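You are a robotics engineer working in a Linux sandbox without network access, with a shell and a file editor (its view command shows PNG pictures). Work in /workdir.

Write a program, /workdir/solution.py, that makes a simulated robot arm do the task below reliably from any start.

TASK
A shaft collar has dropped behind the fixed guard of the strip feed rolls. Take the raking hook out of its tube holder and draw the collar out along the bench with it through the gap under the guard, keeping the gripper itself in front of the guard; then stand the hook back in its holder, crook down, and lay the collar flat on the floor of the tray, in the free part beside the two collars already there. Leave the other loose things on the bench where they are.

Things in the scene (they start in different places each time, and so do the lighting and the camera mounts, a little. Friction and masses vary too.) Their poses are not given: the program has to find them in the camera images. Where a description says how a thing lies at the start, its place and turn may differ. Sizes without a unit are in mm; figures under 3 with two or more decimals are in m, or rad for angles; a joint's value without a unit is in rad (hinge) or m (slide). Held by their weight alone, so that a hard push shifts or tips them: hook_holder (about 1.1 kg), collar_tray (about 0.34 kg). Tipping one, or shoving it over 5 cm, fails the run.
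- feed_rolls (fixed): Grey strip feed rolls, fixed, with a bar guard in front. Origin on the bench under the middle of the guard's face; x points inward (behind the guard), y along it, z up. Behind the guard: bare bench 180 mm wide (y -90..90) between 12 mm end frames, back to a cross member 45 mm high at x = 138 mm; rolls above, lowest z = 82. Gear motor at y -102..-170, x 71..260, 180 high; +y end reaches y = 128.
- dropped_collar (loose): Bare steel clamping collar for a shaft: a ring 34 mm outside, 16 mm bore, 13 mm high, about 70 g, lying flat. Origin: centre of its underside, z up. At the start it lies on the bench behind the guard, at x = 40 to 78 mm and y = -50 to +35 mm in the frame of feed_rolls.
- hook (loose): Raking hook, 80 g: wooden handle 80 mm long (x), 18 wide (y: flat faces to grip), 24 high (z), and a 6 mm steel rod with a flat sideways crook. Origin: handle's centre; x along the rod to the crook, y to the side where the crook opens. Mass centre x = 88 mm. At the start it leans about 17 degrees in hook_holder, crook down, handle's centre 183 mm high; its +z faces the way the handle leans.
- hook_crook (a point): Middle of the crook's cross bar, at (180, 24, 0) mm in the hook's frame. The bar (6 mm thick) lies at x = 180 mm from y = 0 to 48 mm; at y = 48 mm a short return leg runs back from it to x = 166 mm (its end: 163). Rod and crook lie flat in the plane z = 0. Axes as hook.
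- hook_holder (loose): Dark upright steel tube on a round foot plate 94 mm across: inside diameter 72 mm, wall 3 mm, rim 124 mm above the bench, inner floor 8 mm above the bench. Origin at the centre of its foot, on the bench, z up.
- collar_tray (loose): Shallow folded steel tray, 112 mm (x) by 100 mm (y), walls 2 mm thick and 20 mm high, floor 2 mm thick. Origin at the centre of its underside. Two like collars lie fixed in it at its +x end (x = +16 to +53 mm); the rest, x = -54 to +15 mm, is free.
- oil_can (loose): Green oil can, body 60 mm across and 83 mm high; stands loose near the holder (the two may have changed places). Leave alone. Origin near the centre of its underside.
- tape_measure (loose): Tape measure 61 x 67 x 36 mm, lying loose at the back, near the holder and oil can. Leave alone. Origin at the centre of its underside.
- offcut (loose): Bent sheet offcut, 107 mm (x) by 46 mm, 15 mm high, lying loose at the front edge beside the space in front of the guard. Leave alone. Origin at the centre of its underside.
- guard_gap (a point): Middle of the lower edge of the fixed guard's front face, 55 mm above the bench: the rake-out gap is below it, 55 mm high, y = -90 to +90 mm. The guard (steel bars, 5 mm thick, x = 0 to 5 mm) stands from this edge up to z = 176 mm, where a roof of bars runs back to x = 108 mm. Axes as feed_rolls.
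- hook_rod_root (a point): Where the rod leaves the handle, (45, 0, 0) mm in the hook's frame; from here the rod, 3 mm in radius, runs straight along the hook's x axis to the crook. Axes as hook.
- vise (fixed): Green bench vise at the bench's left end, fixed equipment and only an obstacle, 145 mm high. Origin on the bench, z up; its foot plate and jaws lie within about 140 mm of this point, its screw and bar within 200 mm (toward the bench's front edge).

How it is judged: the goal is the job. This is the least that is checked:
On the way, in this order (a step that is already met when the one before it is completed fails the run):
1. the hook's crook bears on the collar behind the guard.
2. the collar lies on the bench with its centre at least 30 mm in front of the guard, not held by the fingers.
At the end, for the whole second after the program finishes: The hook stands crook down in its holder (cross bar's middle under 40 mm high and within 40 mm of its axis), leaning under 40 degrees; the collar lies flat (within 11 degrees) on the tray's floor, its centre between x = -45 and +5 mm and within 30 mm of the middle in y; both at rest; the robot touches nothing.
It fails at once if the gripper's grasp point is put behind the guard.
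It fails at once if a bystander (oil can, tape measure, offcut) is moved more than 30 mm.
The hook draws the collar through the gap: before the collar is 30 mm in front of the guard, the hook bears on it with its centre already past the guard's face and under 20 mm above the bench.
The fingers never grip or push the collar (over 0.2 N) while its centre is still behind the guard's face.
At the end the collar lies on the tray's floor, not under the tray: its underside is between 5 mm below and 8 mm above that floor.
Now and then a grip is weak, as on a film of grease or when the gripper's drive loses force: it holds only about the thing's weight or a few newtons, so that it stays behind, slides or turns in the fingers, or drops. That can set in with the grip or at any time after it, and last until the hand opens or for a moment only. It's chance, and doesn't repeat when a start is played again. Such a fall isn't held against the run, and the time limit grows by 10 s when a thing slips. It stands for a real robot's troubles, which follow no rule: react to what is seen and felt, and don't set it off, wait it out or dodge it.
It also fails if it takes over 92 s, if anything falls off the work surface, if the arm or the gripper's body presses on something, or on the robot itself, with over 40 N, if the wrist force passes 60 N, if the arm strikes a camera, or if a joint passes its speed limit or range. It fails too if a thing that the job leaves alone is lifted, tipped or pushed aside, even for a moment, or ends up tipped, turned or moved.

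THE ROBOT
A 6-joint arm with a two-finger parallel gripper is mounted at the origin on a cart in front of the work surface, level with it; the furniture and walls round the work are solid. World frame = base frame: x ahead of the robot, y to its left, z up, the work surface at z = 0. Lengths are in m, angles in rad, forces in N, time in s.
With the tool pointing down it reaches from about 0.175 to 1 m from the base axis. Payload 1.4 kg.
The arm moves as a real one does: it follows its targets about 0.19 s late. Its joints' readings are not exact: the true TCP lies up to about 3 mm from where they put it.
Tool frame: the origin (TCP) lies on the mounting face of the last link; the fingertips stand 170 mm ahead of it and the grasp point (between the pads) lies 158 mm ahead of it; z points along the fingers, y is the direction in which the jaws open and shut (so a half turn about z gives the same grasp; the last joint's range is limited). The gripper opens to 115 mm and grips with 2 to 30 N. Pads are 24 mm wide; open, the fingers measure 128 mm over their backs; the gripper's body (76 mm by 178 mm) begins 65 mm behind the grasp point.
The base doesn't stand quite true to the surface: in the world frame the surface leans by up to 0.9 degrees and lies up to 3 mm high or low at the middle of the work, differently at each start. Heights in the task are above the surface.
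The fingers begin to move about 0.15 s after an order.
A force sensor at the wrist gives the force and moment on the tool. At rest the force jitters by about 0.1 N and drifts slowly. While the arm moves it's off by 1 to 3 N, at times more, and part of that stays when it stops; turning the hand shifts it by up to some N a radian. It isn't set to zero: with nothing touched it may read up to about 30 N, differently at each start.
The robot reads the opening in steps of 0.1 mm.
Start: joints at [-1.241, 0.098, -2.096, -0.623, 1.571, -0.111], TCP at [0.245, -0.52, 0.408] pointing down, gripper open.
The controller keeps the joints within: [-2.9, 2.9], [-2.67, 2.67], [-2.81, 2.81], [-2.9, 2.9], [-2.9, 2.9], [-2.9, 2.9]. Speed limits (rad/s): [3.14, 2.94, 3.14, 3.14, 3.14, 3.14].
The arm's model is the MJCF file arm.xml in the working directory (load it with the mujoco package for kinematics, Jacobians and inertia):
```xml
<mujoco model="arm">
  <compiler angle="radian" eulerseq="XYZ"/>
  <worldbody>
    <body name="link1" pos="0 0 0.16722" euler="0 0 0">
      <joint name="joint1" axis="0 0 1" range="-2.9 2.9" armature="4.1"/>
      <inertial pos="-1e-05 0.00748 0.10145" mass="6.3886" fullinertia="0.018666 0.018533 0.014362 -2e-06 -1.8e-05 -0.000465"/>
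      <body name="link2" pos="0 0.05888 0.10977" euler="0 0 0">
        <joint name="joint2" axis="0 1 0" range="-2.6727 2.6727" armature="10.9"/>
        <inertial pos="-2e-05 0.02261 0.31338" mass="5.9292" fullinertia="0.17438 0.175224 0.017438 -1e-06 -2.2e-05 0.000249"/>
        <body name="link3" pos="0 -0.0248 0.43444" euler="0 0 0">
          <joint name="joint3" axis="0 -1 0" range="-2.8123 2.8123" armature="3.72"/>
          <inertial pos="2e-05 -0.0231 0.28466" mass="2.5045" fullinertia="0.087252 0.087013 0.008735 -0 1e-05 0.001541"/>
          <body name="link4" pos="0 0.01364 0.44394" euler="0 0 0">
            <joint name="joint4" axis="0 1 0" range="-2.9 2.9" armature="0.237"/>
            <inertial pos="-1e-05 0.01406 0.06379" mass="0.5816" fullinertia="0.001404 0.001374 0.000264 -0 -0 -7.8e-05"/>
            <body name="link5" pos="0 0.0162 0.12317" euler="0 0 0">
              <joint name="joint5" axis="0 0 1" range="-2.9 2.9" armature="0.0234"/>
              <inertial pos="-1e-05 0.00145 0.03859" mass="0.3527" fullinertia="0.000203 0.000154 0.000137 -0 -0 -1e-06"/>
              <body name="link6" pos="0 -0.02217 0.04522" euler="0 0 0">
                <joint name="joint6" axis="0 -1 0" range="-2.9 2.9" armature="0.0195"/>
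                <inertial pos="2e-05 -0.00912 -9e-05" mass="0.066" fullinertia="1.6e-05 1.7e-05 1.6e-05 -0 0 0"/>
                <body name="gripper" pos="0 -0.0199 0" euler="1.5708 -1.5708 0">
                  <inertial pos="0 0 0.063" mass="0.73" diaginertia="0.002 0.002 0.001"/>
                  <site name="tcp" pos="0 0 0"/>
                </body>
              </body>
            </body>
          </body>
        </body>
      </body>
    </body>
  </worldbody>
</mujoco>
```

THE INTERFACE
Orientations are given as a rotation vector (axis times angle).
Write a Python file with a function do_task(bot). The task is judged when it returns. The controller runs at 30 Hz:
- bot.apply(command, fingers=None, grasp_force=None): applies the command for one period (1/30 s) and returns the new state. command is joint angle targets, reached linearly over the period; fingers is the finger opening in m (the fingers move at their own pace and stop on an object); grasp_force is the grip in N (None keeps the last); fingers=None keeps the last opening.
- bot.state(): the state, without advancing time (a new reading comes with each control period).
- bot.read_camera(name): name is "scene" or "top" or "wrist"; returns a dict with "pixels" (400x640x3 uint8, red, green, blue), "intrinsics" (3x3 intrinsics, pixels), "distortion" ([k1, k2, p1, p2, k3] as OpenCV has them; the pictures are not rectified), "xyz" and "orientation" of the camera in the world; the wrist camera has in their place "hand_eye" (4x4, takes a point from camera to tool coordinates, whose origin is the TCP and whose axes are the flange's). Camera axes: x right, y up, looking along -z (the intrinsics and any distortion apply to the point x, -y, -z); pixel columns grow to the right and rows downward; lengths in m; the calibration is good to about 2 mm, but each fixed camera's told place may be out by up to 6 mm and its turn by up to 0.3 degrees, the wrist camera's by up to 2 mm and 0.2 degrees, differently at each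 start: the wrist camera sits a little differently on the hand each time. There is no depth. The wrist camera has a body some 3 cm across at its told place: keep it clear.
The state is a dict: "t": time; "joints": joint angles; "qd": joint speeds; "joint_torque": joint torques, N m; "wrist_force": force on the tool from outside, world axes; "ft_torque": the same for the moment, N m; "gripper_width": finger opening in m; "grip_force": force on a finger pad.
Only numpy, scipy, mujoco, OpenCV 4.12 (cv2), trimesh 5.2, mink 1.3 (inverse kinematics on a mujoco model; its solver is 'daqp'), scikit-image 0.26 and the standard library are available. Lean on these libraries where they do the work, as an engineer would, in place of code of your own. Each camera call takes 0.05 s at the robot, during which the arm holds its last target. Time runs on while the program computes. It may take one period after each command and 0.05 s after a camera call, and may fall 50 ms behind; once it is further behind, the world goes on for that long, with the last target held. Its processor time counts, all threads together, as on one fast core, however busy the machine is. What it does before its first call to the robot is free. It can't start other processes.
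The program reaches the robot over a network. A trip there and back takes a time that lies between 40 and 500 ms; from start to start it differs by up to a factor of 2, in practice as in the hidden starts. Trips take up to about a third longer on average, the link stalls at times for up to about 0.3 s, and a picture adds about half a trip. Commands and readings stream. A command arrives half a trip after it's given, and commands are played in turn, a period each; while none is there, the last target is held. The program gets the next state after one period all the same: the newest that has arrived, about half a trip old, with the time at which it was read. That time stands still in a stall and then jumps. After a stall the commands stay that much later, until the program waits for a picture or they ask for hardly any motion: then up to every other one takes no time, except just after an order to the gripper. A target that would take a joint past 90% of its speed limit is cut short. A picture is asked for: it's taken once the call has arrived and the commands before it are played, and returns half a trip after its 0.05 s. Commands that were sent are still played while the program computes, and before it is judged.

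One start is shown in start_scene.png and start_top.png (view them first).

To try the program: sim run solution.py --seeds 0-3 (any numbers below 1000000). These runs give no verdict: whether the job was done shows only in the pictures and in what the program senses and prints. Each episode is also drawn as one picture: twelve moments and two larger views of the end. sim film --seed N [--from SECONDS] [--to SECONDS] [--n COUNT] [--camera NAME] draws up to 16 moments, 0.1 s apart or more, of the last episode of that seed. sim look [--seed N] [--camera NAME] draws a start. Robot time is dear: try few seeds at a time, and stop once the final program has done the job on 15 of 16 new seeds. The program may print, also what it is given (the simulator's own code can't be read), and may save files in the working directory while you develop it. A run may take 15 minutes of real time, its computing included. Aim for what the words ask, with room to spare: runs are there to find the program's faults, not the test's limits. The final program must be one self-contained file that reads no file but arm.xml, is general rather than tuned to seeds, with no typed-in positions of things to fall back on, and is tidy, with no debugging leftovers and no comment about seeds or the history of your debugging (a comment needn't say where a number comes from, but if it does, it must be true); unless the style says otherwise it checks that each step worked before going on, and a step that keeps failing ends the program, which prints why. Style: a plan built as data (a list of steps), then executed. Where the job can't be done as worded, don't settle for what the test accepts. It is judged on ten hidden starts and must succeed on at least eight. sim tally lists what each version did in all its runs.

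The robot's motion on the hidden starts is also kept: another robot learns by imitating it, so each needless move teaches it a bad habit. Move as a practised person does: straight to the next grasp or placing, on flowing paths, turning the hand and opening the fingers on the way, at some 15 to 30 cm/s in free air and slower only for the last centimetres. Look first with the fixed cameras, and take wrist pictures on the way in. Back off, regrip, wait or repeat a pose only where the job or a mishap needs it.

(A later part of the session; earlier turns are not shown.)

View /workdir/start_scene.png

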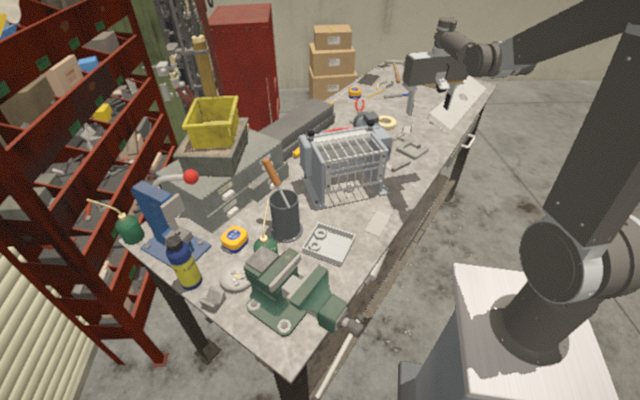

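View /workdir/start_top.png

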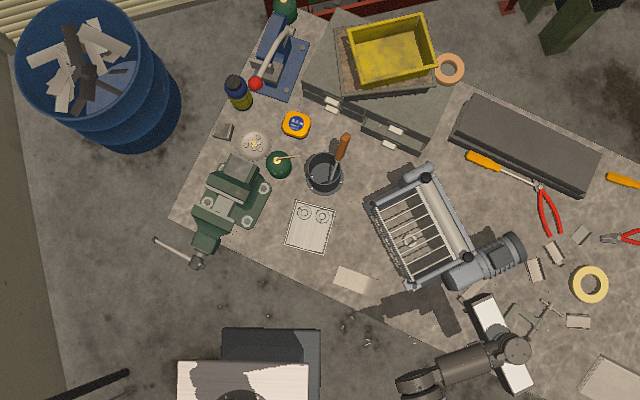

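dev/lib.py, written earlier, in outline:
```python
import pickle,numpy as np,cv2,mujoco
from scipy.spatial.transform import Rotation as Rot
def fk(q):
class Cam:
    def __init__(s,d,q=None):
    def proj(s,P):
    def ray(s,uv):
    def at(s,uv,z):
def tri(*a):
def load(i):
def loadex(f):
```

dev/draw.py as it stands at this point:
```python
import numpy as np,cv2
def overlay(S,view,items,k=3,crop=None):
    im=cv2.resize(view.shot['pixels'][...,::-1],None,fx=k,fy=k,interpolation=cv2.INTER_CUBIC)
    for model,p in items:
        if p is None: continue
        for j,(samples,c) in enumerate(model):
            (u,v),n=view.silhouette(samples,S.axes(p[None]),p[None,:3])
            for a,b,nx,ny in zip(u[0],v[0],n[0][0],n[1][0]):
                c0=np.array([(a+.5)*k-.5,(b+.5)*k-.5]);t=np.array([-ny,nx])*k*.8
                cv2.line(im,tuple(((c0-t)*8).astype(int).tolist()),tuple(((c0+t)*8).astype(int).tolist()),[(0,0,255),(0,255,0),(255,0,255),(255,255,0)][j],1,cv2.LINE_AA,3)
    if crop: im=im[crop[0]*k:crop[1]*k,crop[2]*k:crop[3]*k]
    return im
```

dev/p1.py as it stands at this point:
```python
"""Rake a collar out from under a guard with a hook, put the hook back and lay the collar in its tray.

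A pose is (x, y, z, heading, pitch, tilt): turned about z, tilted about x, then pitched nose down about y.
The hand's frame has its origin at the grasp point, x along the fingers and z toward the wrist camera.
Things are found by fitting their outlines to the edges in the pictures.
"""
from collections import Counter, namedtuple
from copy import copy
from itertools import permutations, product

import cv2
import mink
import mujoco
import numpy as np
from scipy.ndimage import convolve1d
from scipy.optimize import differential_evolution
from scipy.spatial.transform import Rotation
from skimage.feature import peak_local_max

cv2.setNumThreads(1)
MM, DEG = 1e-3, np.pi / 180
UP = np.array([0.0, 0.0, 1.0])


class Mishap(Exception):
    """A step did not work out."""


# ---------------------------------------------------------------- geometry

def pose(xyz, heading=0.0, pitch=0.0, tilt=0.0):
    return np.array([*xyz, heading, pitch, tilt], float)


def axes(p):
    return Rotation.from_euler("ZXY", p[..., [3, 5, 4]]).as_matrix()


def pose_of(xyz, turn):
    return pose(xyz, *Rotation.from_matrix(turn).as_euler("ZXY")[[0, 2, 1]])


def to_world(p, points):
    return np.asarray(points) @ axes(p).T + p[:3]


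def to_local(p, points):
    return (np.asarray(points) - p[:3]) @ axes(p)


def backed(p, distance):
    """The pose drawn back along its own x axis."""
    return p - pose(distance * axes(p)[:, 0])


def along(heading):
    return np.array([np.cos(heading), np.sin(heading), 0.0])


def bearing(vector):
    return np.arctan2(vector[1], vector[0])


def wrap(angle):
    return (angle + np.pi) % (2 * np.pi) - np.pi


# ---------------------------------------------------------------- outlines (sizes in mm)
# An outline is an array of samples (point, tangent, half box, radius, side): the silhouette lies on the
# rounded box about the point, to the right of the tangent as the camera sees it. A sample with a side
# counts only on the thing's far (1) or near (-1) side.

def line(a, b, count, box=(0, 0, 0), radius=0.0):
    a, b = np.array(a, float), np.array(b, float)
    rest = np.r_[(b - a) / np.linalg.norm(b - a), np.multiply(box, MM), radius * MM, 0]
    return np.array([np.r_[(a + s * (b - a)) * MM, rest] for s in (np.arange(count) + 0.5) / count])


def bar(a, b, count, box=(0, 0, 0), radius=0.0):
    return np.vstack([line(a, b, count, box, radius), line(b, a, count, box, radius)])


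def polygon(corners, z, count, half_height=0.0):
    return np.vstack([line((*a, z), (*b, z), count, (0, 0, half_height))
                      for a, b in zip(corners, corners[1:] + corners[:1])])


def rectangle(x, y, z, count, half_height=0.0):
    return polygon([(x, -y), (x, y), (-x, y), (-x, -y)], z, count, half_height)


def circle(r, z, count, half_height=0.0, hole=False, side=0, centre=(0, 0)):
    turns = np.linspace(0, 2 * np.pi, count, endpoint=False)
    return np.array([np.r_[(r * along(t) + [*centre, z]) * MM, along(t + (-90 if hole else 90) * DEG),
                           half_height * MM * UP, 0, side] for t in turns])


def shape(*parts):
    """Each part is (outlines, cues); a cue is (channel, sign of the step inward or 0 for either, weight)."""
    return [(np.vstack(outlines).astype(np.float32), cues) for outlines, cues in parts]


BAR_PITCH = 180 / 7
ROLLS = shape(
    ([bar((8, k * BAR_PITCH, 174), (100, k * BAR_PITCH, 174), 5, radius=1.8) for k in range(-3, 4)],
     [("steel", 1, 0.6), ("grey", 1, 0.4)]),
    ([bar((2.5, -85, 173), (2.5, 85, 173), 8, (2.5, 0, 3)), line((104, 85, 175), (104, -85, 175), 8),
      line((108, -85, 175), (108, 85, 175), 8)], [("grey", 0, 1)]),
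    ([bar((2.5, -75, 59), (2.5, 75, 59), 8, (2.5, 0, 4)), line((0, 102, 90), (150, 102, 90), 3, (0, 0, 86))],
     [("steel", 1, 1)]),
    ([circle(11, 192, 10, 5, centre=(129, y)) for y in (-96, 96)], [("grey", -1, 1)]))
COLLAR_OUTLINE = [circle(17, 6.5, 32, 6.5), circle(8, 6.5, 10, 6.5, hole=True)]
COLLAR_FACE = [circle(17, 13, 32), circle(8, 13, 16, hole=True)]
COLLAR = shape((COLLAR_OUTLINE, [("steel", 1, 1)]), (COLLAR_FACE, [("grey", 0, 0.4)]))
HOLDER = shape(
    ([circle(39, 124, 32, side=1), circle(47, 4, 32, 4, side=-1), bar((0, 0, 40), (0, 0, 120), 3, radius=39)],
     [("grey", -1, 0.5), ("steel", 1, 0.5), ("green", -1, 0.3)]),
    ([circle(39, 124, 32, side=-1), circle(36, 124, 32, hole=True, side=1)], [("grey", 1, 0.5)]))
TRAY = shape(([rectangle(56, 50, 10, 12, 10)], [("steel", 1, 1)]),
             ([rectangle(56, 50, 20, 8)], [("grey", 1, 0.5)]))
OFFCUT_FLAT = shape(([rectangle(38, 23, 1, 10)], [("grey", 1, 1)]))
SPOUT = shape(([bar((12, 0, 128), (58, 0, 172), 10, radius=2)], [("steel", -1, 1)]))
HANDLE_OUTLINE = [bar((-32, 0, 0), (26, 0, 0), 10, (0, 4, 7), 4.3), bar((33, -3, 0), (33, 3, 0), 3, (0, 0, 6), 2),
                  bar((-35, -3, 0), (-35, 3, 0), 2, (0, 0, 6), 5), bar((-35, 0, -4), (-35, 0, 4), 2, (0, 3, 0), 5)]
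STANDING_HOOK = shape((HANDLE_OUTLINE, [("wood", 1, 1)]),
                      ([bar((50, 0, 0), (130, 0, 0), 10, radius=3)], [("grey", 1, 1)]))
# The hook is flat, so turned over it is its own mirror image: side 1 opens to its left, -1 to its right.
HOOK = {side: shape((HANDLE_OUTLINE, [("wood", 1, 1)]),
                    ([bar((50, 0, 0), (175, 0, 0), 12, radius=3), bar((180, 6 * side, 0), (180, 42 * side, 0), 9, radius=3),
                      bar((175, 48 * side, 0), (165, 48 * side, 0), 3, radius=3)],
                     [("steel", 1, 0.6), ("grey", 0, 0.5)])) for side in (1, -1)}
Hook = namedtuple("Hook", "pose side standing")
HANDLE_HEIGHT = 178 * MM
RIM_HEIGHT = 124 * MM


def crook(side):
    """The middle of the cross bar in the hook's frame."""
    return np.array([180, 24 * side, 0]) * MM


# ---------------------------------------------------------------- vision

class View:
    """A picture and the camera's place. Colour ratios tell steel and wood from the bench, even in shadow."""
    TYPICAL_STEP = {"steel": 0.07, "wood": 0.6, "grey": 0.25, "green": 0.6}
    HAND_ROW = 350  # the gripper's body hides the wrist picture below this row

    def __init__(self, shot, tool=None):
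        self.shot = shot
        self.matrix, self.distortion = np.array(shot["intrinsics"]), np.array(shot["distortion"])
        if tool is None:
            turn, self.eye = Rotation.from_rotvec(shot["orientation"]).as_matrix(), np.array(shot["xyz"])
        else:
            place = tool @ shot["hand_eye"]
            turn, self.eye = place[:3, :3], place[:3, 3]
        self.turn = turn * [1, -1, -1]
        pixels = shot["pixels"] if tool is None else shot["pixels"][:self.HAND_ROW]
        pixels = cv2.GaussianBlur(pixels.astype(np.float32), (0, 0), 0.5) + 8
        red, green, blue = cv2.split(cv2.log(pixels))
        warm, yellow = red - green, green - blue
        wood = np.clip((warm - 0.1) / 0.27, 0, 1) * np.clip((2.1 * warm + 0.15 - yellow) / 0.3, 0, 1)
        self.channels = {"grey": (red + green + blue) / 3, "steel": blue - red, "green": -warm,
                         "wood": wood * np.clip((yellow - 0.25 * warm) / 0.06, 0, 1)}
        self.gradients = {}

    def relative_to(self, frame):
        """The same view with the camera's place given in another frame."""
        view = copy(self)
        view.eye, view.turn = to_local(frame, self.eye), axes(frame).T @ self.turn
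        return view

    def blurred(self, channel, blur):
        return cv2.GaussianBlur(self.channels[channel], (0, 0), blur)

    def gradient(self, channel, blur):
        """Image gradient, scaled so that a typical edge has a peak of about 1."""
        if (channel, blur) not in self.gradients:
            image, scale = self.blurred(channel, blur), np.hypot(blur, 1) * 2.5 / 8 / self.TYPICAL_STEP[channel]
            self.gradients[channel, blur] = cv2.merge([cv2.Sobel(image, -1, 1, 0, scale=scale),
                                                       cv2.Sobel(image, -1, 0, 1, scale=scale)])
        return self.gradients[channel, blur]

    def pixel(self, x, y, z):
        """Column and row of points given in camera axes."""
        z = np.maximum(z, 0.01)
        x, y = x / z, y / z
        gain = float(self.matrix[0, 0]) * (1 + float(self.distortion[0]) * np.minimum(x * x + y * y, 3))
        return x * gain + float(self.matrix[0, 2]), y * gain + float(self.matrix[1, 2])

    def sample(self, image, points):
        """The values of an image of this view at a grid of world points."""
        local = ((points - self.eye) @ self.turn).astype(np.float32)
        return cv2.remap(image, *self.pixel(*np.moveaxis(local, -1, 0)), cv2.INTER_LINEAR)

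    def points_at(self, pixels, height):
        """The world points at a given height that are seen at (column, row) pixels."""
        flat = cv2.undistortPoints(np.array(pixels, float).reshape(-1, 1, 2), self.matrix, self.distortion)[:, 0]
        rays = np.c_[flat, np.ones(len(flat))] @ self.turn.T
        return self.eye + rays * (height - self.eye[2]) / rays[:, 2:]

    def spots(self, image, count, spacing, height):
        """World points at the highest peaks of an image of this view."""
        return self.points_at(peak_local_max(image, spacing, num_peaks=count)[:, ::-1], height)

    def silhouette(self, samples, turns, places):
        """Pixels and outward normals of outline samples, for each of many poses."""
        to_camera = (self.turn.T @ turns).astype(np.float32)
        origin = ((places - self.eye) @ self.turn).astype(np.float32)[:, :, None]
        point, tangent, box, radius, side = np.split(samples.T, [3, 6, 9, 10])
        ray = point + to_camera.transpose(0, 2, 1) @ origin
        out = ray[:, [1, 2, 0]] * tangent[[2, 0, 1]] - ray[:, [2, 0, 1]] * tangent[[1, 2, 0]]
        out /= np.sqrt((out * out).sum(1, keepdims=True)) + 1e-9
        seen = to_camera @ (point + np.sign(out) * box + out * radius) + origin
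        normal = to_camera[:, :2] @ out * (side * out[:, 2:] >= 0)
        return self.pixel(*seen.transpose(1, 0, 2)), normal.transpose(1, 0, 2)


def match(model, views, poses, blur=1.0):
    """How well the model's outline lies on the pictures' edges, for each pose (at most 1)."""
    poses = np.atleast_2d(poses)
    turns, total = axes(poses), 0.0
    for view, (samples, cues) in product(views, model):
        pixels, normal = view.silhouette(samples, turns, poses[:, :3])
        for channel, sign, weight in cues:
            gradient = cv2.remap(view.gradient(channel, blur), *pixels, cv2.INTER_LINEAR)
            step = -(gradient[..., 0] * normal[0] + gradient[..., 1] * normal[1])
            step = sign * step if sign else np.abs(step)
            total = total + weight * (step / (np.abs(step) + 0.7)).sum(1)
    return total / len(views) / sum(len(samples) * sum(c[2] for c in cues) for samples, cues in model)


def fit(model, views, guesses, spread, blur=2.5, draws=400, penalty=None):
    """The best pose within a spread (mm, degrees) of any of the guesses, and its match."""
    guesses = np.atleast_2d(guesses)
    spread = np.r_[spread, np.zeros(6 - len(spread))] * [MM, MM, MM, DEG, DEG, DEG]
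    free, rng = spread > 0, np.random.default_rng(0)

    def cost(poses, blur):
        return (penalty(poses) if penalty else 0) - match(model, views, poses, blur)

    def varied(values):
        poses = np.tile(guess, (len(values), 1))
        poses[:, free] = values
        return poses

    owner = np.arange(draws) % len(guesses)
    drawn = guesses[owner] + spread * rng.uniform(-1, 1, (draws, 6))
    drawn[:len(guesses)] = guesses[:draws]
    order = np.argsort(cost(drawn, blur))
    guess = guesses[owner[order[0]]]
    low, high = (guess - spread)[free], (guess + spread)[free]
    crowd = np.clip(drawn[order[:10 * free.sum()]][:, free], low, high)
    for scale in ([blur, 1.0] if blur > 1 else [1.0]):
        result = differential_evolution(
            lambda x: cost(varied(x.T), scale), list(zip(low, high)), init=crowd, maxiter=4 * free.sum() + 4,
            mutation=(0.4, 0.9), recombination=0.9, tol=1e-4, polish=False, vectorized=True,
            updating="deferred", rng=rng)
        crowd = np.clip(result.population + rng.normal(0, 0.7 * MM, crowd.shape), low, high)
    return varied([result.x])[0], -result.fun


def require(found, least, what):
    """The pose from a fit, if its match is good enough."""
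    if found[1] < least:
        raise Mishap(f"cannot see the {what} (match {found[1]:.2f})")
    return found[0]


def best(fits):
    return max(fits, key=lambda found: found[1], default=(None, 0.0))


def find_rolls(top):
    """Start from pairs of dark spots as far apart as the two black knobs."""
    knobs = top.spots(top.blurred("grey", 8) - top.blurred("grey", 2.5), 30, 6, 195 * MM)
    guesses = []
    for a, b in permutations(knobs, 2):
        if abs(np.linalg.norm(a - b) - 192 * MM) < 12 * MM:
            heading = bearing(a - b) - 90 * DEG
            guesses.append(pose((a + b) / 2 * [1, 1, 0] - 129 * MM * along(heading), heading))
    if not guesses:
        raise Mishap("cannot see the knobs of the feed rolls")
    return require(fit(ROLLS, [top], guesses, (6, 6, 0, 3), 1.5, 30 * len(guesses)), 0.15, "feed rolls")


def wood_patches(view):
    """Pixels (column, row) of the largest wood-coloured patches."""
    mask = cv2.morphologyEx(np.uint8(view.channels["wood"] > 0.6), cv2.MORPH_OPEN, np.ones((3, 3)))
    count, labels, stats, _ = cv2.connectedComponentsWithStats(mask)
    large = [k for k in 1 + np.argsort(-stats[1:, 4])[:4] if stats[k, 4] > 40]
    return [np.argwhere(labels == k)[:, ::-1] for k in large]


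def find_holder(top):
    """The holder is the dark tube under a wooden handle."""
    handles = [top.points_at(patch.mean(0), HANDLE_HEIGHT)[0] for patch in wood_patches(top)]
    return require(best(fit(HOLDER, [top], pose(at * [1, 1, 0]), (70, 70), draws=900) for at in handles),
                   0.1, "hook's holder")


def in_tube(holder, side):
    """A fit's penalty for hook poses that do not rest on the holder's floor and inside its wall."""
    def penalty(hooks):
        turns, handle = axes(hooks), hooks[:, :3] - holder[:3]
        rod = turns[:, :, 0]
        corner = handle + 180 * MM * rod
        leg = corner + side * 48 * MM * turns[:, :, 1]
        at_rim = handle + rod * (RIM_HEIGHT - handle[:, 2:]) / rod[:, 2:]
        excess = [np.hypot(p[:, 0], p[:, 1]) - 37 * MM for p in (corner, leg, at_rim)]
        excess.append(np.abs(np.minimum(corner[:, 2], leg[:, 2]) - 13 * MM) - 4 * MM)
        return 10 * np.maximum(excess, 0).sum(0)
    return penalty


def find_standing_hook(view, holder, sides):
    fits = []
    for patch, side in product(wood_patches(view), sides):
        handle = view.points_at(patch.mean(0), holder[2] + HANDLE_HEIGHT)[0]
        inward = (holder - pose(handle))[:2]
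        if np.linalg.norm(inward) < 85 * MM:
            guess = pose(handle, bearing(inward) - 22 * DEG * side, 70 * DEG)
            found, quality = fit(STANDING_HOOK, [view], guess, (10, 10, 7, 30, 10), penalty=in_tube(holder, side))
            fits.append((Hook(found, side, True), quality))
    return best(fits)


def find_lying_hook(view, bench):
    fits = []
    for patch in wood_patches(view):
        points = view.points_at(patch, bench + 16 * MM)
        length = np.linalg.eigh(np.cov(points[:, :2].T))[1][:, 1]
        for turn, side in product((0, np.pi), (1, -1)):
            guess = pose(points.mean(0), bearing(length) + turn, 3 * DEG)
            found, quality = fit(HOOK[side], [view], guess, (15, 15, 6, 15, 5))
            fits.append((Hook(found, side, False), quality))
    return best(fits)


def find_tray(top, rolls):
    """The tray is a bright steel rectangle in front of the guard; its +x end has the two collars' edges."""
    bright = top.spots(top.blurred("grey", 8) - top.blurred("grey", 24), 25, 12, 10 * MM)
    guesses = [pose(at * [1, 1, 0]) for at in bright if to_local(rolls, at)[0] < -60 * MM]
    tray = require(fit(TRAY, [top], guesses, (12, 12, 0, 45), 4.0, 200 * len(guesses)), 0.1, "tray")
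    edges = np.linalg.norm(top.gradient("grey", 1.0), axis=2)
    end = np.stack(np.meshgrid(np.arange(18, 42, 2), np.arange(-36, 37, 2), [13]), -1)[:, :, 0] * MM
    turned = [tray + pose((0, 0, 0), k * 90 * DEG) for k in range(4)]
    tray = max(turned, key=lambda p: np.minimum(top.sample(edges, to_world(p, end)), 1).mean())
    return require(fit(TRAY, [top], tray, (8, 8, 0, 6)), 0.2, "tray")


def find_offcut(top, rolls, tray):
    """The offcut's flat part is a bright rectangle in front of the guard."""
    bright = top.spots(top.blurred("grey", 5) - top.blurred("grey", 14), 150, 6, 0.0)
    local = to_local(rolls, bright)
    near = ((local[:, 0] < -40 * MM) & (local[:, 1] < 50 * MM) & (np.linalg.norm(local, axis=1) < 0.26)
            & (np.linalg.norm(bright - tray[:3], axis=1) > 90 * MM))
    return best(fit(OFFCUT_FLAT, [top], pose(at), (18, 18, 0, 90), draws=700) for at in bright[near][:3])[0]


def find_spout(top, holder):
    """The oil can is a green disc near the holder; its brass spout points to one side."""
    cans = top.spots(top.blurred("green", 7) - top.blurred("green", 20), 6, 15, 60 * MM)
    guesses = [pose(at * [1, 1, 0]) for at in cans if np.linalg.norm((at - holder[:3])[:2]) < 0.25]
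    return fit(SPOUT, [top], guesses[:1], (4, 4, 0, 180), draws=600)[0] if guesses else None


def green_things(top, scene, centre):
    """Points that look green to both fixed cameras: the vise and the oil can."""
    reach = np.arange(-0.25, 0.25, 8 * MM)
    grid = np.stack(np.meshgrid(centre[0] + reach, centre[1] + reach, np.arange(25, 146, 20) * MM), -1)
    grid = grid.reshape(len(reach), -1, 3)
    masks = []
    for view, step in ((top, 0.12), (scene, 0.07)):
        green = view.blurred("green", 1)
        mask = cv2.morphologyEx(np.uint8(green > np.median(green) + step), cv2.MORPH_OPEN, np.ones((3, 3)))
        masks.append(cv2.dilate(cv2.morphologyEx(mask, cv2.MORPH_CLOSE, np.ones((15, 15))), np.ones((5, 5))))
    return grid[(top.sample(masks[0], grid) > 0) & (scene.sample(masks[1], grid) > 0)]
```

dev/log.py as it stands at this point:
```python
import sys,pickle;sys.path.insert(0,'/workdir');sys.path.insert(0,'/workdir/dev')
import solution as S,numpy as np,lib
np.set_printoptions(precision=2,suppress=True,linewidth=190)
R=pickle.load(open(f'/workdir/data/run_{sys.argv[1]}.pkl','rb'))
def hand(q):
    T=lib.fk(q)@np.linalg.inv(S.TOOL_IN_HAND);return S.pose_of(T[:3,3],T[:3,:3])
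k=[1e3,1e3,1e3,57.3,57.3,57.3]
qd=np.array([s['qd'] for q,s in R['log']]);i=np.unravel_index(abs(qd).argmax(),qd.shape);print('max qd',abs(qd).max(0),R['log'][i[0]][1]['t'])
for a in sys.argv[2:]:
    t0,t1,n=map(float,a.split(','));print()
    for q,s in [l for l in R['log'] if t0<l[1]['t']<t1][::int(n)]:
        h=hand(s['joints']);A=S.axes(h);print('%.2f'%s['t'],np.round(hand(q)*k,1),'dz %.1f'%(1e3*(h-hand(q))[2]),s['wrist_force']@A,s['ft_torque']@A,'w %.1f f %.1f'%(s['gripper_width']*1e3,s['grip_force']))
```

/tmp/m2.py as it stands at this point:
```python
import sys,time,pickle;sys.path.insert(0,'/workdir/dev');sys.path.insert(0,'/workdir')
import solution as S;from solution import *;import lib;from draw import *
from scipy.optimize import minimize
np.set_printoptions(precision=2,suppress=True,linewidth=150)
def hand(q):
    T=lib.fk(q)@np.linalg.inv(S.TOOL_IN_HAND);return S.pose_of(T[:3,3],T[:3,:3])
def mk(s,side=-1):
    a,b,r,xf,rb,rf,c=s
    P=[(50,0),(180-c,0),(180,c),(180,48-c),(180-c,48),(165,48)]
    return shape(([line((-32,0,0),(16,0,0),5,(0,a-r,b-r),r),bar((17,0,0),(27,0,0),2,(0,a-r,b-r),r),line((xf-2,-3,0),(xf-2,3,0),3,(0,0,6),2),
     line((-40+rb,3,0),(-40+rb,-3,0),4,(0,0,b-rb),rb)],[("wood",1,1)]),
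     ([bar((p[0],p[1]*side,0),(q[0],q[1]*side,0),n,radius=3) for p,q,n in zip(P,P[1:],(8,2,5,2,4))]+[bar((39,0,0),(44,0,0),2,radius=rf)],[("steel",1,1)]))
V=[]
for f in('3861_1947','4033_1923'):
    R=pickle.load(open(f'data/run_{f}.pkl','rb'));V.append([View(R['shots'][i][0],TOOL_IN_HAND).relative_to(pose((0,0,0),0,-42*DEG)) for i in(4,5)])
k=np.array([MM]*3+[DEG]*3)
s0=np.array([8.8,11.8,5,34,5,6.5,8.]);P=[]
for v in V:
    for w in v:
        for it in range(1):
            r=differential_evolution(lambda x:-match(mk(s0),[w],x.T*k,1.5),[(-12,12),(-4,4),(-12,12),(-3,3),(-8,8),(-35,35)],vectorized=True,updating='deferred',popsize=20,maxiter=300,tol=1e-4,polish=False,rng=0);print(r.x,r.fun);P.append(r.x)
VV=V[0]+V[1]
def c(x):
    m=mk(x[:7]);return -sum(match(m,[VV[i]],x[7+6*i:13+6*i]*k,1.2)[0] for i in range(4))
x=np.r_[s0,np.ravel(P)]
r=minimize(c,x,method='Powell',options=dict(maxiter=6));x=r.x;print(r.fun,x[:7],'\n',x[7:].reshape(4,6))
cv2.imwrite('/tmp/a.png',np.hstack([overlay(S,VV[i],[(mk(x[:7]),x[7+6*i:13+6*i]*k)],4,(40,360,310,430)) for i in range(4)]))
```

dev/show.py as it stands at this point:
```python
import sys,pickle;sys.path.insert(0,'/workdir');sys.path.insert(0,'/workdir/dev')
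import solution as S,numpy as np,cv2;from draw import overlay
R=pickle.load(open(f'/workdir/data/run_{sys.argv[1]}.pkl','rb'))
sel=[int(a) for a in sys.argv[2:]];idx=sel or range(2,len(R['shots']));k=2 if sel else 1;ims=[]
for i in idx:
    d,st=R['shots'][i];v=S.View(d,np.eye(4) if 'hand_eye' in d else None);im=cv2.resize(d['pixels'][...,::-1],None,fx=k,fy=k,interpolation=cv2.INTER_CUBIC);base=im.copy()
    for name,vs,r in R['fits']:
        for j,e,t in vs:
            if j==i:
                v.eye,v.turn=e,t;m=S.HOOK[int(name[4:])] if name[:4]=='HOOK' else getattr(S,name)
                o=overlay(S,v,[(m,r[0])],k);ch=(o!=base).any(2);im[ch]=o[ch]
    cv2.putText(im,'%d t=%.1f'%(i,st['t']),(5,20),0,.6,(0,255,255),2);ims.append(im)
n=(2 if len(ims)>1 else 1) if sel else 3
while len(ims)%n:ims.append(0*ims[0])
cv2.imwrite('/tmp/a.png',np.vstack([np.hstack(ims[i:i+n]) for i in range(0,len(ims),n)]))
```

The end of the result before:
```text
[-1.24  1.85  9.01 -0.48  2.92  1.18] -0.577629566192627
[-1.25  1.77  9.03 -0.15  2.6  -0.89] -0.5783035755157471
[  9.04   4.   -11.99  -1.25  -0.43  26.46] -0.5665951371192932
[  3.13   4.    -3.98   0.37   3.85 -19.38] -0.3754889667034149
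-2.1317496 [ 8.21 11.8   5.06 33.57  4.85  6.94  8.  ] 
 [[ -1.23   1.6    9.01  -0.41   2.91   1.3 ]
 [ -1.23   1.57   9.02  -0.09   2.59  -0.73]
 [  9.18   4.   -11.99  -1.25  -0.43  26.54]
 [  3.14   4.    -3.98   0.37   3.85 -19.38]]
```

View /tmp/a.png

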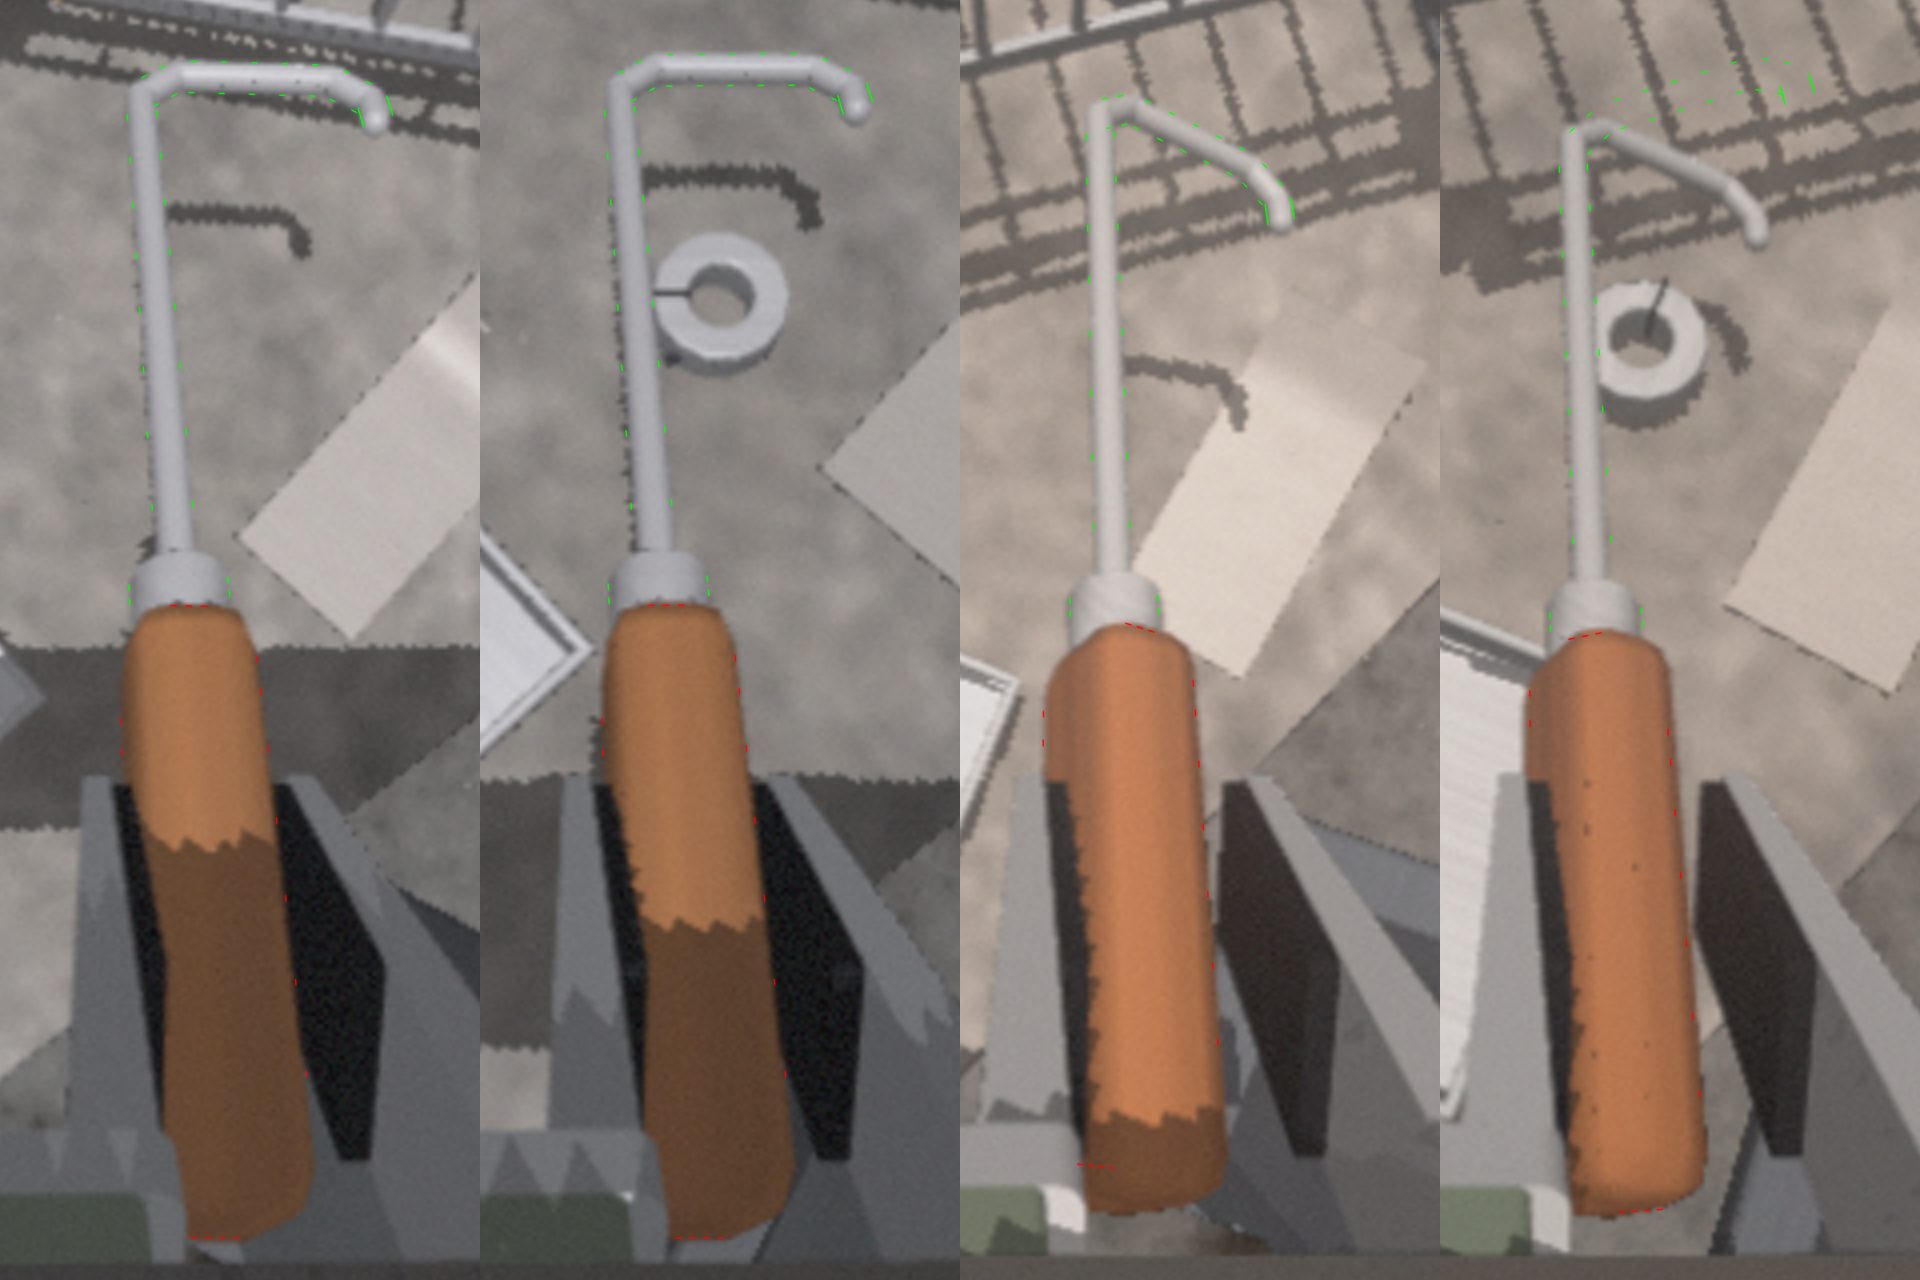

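```bash
cd /workdir; python - <<'E'
s=open('dev/p1.py').read()
def rep(a,b):
    global s
    assert a in s,a
    s=s.replace(a,b)
def between(a,b,new):
    global s
    i=s.index(a);j=s.index(b,i);s=s[:i]+new+s[j:]
rep('''def backed(''','''def compose(frame, local):
    """The world pose of a pose that is given in a frame."""
    return pose_of(to_world(frame, local[:3]), axes(frame) @ axes(local))


def backed(''')
between("HANDLE_OUTLINE = ","Hook = namedtuple",'''HANDLE_ENDS = [line((32, -3, 0), (32, 3, 0), 3, (0, 0, 6), 2), line((-37, 3, 0), (-37, -3, 0), 4, (0, 0, 7), 5)]
HANDLE = HANDLE_ENDS + [bar((-32, 0, 0), (26, 0, 0), 8, (0, 3.5, 6.5), 5)]
GRIPPED_HANDLE = HANDLE_ENDS + [line((-32, 0, 0), (16, 0, 0), 5, (0, 3.5, 6.5), 5),  # a finger hides its left side
                                bar((17, 0, 0), (27, 0, 0), 2, (0, 3.5, 6.5), 5)]
ON_BENCH, ON_DARK = [("steel", 1, 0.8), ("grey", 0, 0.3)], [("grey", 1, 1)]


def hook_shapes(handle, crook_cues):
    """The hook is flat, so turned over it is its own mirror image: side 1 opens to its left, -1 to its right."""
    bends, counts = [(172, 0), (180, 8), (180, 40), (172, 48), (165, 48)], (2, 5, 2, 4)
    return {side: shape((handle, [("wood", 1, 1)]), ([bar((50, 0, 0), (170, 0, 0), 8, radius=3)], ON_BENCH),
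                        ([bar((a[0], a[1] * side, 0), (b[0], b[1] * side, 0), count, radius=3)
                          for a, b, count in zip(bends, bends[1:], counts)], crook_cues)) for side in (1, -1)}


STANDING_HOOK = shape((HANDLE, [("wood", 1, 1)]), ([bar((50, 0, 0), (130, 0, 0), 8, radius=3)], ON_DARK))
LYING_HOOK = hook_shapes(HANDLE, ON_BENCH)
HELD_HOOK = hook_shapes(GRIPPED_HANDLE, ON_BENCH)
HOOK_OVER_HOLDER = hook_shapes(GRIPPED_HANDLE, ON_DARK)
''')
rep('''COLLAR = shape((COLLAR_OUTLINE, [("steel", 1, 1)]), (COLLAR_FACE, [("grey", 0, 0.4)]))''',
'''COLLAR = shape((COLLAR_OUTLINE, [("steel", 1, 1)]), (COLLAR_FACE, [("grey", 0, 0.4)]))
COLLAR_ON_STEEL = shape((COLLAR_FACE, [("shade", 1, 0.5), ("shade", 0, 0.5)]))''')
rep('''"grey": 0.25, "green": 0.6}
    HAND_ROW = 350  # the gripper's body hides the wrist picture below this row
''','''"grey": 0.25, "shade": 0.1, "green": 0.6}
''')
rep('''        pixels = shot["pixels"] if tool is None else shot["pixels"][:self.HAND_ROW]
        pixels = cv2.GaussianBlur(pixels.astype''','''        pixels = cv2.GaussianBlur(shot["pixels"].astype''')
rep('''        self.channels = {"grey": (red + green + blue) / 3, "steel"''','''        grey = (red + green + blue) / 3
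        self.channels = {"grey": grey, "shade": grey, "steel"''')
between("            gradient = cv2.remap","    return total /",'''            across, down = cv2.split(cv2.remap(view.gradient(channel, blur), *pixels, cv2.INTER_LINEAR))
            step, size = -(across * normal[0] + down * normal[1]), np.sqrt(across * across + down * down) + 1e-6
            agreement = step * (sign * np.abs(step) if sign else step) / size
            total = total + weight * (agreement / (size + 0.7)).sum(1)
''')
between("def in_tube","def find_standing_hook",'''def near(expected, scatter):
    """A fit's penalty for straying from a pose by more than the usual scatter (mm, degrees)."""
    return lambda poses: 0.02 * np.log1p(((poses - expected) / (scatter * UNITS)) ** 2).sum(1)


def in_tube(holder, side):
    """A fit's penalty for hook poses that do not rest on the holder's floor and inside its wall."""
    def penalty(hooks):
        turns, handle = axes(hooks), hooks[:, :3] - holder[:3]
        rod, across = turns[:, :, 0], turns[:, :, 1]
        middle = handle + turns @ crook(side)
        at_rim = handle + rod * (RIM_HEIGHT - handle[:, 2:]) / rod[:, 2:]
        excess = [np.hypot(*middle.T[:2]) - 30 * MM, np.hypot(*at_rim.T[:2]) - 35 * MM,
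                  np.abs(middle[:, 2] - 13 * MM) - 3 * MM, np.abs((middle * across)[:, :2].sum(1)) - 1 * MM]
        return 10 * np.maximum(excess, 0).sum(0)
    return penalty


''')
rep("UP = np","UNITS = np.array([MM, MM, MM, DEG, DEG, DEG])\nUP = np")
rep("* [MM, MM, MM, DEG, DEG, DEG]","* UNITS")
rep("HANDLE_HEIGHT = 178","HANDLE_HEIGHT = 176")
rep("(10, 10, 7, 30, 10), penalty","(10, 10, 7, 30, 12, 5), penalty")
rep("fit(HOOK[side], [view], guess, (15, 15, 6, 15, 5))","fit(LYING_HOOK[side], [view], guess, (18, 18, 10, 15, 8))")
rep("bench + 16 * MM","bench + 18 * MM")
open('dev/p1.py','w').write(s)
E
cat > /tmp/m3.py <<'E'
import sys,time,pickle;sys.path.insert(0,'/workdir/dev')
import p1 as S;from p1 import *;import lib;from draw import *
np.set_printoptions(precision=1,suppress=True,linewidth=150)
TH=np.array([[0, 0, 1, -0.158], [0, -1, 0, 0], [1, 0, 0, 0], [0, 0, 0, 1.0]])
def P(n,r):print(n,r[0]/UNITS,'%.2f'%r[1]);return r[0]
ims=[]
for f in('3861_1947','4033_1923'):
    R=pickle.load(open(f'data/run_{f}.pkl','rb'));sh=R['shots'];top=View(sh[0][0]);W=lambda i:View(sh[i][0],lib.fk(sh[i][1]['joints']))
    r=find_rolls(top);h=find_holder(top);k=find_standing_hook(top,h,[-1])[0].pose;print('top',h/UNITS,k/UNITS);tr=find_tray(top,r)
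    r2=P('rolls',fit(ROLLS,[W(2)],r,(16,16,7,2.5),draws=800));d=pose(r2[:3]-r[:3]);h=h+d;k=k+d;tr=tr+d
    ha=P('holder2',fit(HOLDER,[W(2)],h,(10,10)));hb=P('holder3',fit(HOLDER,[W(3)],h,(10,10)))
    P('hook2',fit(STANDING_HOOK,[W(2)],k,(10,10,7,16,6,8),4.,700,in_tube(ha,-1)))
    k1=P('hook3',fit(STANDING_HOOK,[W(3)],k,(12,12,7,16,6,8),4.,700,in_tube(hb,-1)))
    v=W(2);v.eye=v.eye+(hb-ha)[:3]
    k2=P('hook23',fit(STANDING_HOOK,[v,W(3)],k,(12,12,7,16,6,8),4.,700,in_tube(hb,-1)))
    ims.append(overlay(S,W(3),[(STANDING_HOOK,k2),(HOLDER,hb)],3,(20,360,290,440)))
    for i,m in((4,HELD_HOOK),(5,HELD_HOOK),(6,HOOK_OVER_HOLDER)):
        v=View(sh[i][0],TH).relative_to(pose((0,0,0),0,-42*DEG));z=np.zeros(6);t=time.process_time()
        p=P('held',fit(m[-1],[v],z,(9,4,9,2,8,32),4.,2000,near(z,(4,1.5,4,1,4,30))));print('   crook',to_world(p,crook(-1))*1e3,time.process_time()-t)
        if i!=5:ims.append(overlay(S,v,[(m[-1],p)],3,(20,360,310,430)))
    t2=P('tray',fit(TRAY,[W(9)],tr,(10,10,7,3)))
    for i in range(9,len(sh)):
      for c in((34,22),(34,-22),(-20,0)):
        print('  ',to_local(t2,P('ring',fit(COLLAR_ON_STEEL,[W(i)],pose(to_world(t2,np.r_[c,2]*MM)),(25,25),draws=900))[:3])*1e3)
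cv2.imwrite('/tmp/a.png',np.hstack(ims))
E
OMP_NUM_THREADS=1 python /tmp/m3.py
```

View /tmp/a.png

```text
top [ 641.7 -163.6    0.     0.     0.     0. ] [ 627.7 -216.7  174.9   93.    62.8    2.9]
rolls [ 450.6 -340.4   -2.2  -71.     0.     0. ] 0.35
holder2 [ 636.2 -163.8   -2.2    0.     0.     0. ] 0.15
holder3 [ 637.3 -168.8   -2.2    0.     0.     0. ] 0.12
hook2 [ 618.6 -216.3  174.4   83.6   62.2    4.8] 0.40
hook3 [ 623.5 -216.1  179.7   94.5   66.5    2.3] 0.69
hook23 [ 625.  -223.6  174.4   92.1   62.9    3.8] 0.51
held [ 1.5  0.4  2.4 -0.1  1.3  1.2] 0.52
   crook [181.4 -23.7  -2.2] 0.15267086400000007
held [1.5 0.4 2.3 0.  0.6 0.4] 0.51
   crook [181.5 -23.5   0.2] 0.14755173
held [1.6 0.2 1.4 0.3 0.6 0.3] 0.49
   crook [181.7 -22.9  -0.7] 0.14280548699999995
tray [ 491.4 -129.4    4.8  -18.8    0.     0. ] 0.43
ring [ 531.2 -118.6    6.8    0.     0.     0. ] 0.40
   [34.3 23.1  2. ]
ring [ 517.4 -162.8    6.8    0.     0.     0. ] 0.42
   [ 35.5 -23.2   2. ]
ring [ 468.9 -129.4    6.8    0.     0.     0. ] 0.44
   [-21.2  -7.2   2. ]
top [ 582.6 -215.6    0.     0.     0.     0. ] [ 618.8 -253.3  177.2  150.7   63.8    3.4]
rolls [ 418.2 -356.2   -0.   -55.     0.     0. ] 0.37
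holder2 [ 584. -222.   -0.    0.    0.    0.] 0.18
holder3 [ 584.9 -226.9   -0.     0.     0.     0. ] 0.15
hook2 [ 617.5 -261.2  176.4  146.4   66.6    3. ] 0.53
hook3 [ 621.2 -265.4  175.4  151.2   63.7    2.7] 0.63
hook23 [ 620.  -265.8  176.2  152.5   64.1    1.7] 0.57
held [ 5.4  4.  -8.4 -1.1 -0.  26.3] 0.40
   crook [184.9 -21.1 -19. ] 0.12981228000000034
held [ 5.2  4.  -9.  -1.5  1.7 24. ] 0.35
   crook [184.5 -20.4 -23.6] 0.1299013389999999
held [ 5.3  4.  -7.7  0.4 -1.  23.2] 0.38
   crook [185.4 -17.9 -14.2] 0.12775327700000005
tray [ 456.1 -134.2    4.1   -2.7    0.     0. ] 0.48
ring [ 491.2 -112.7    6.1    0.     0.     0. ] 0.42
   [34.  23.1  2. ]
ring [ 490.1 -158.7    6.1    0.     0.     0. ] 0.53
   [ 35.1 -22.9   2. ]
ring [ 430.9 -135.7    6.1    0.     0.     0. ] 0.45
   [-25.1  -2.7   2. ]
ring [ 490.5 -112.7    6.1    0.     0.     0. ] 0.44
   [33.4 23.1  2. ]
ring [ 489.4 -158.8    6.1    0.     0.     0. ] 0.53
   [ 34.4 -23.1   2. ]
ring [ 438.8 -133.6    6.1    0.     0.     0. ] 0.37
   [-17.4  -0.2   2. ]
```

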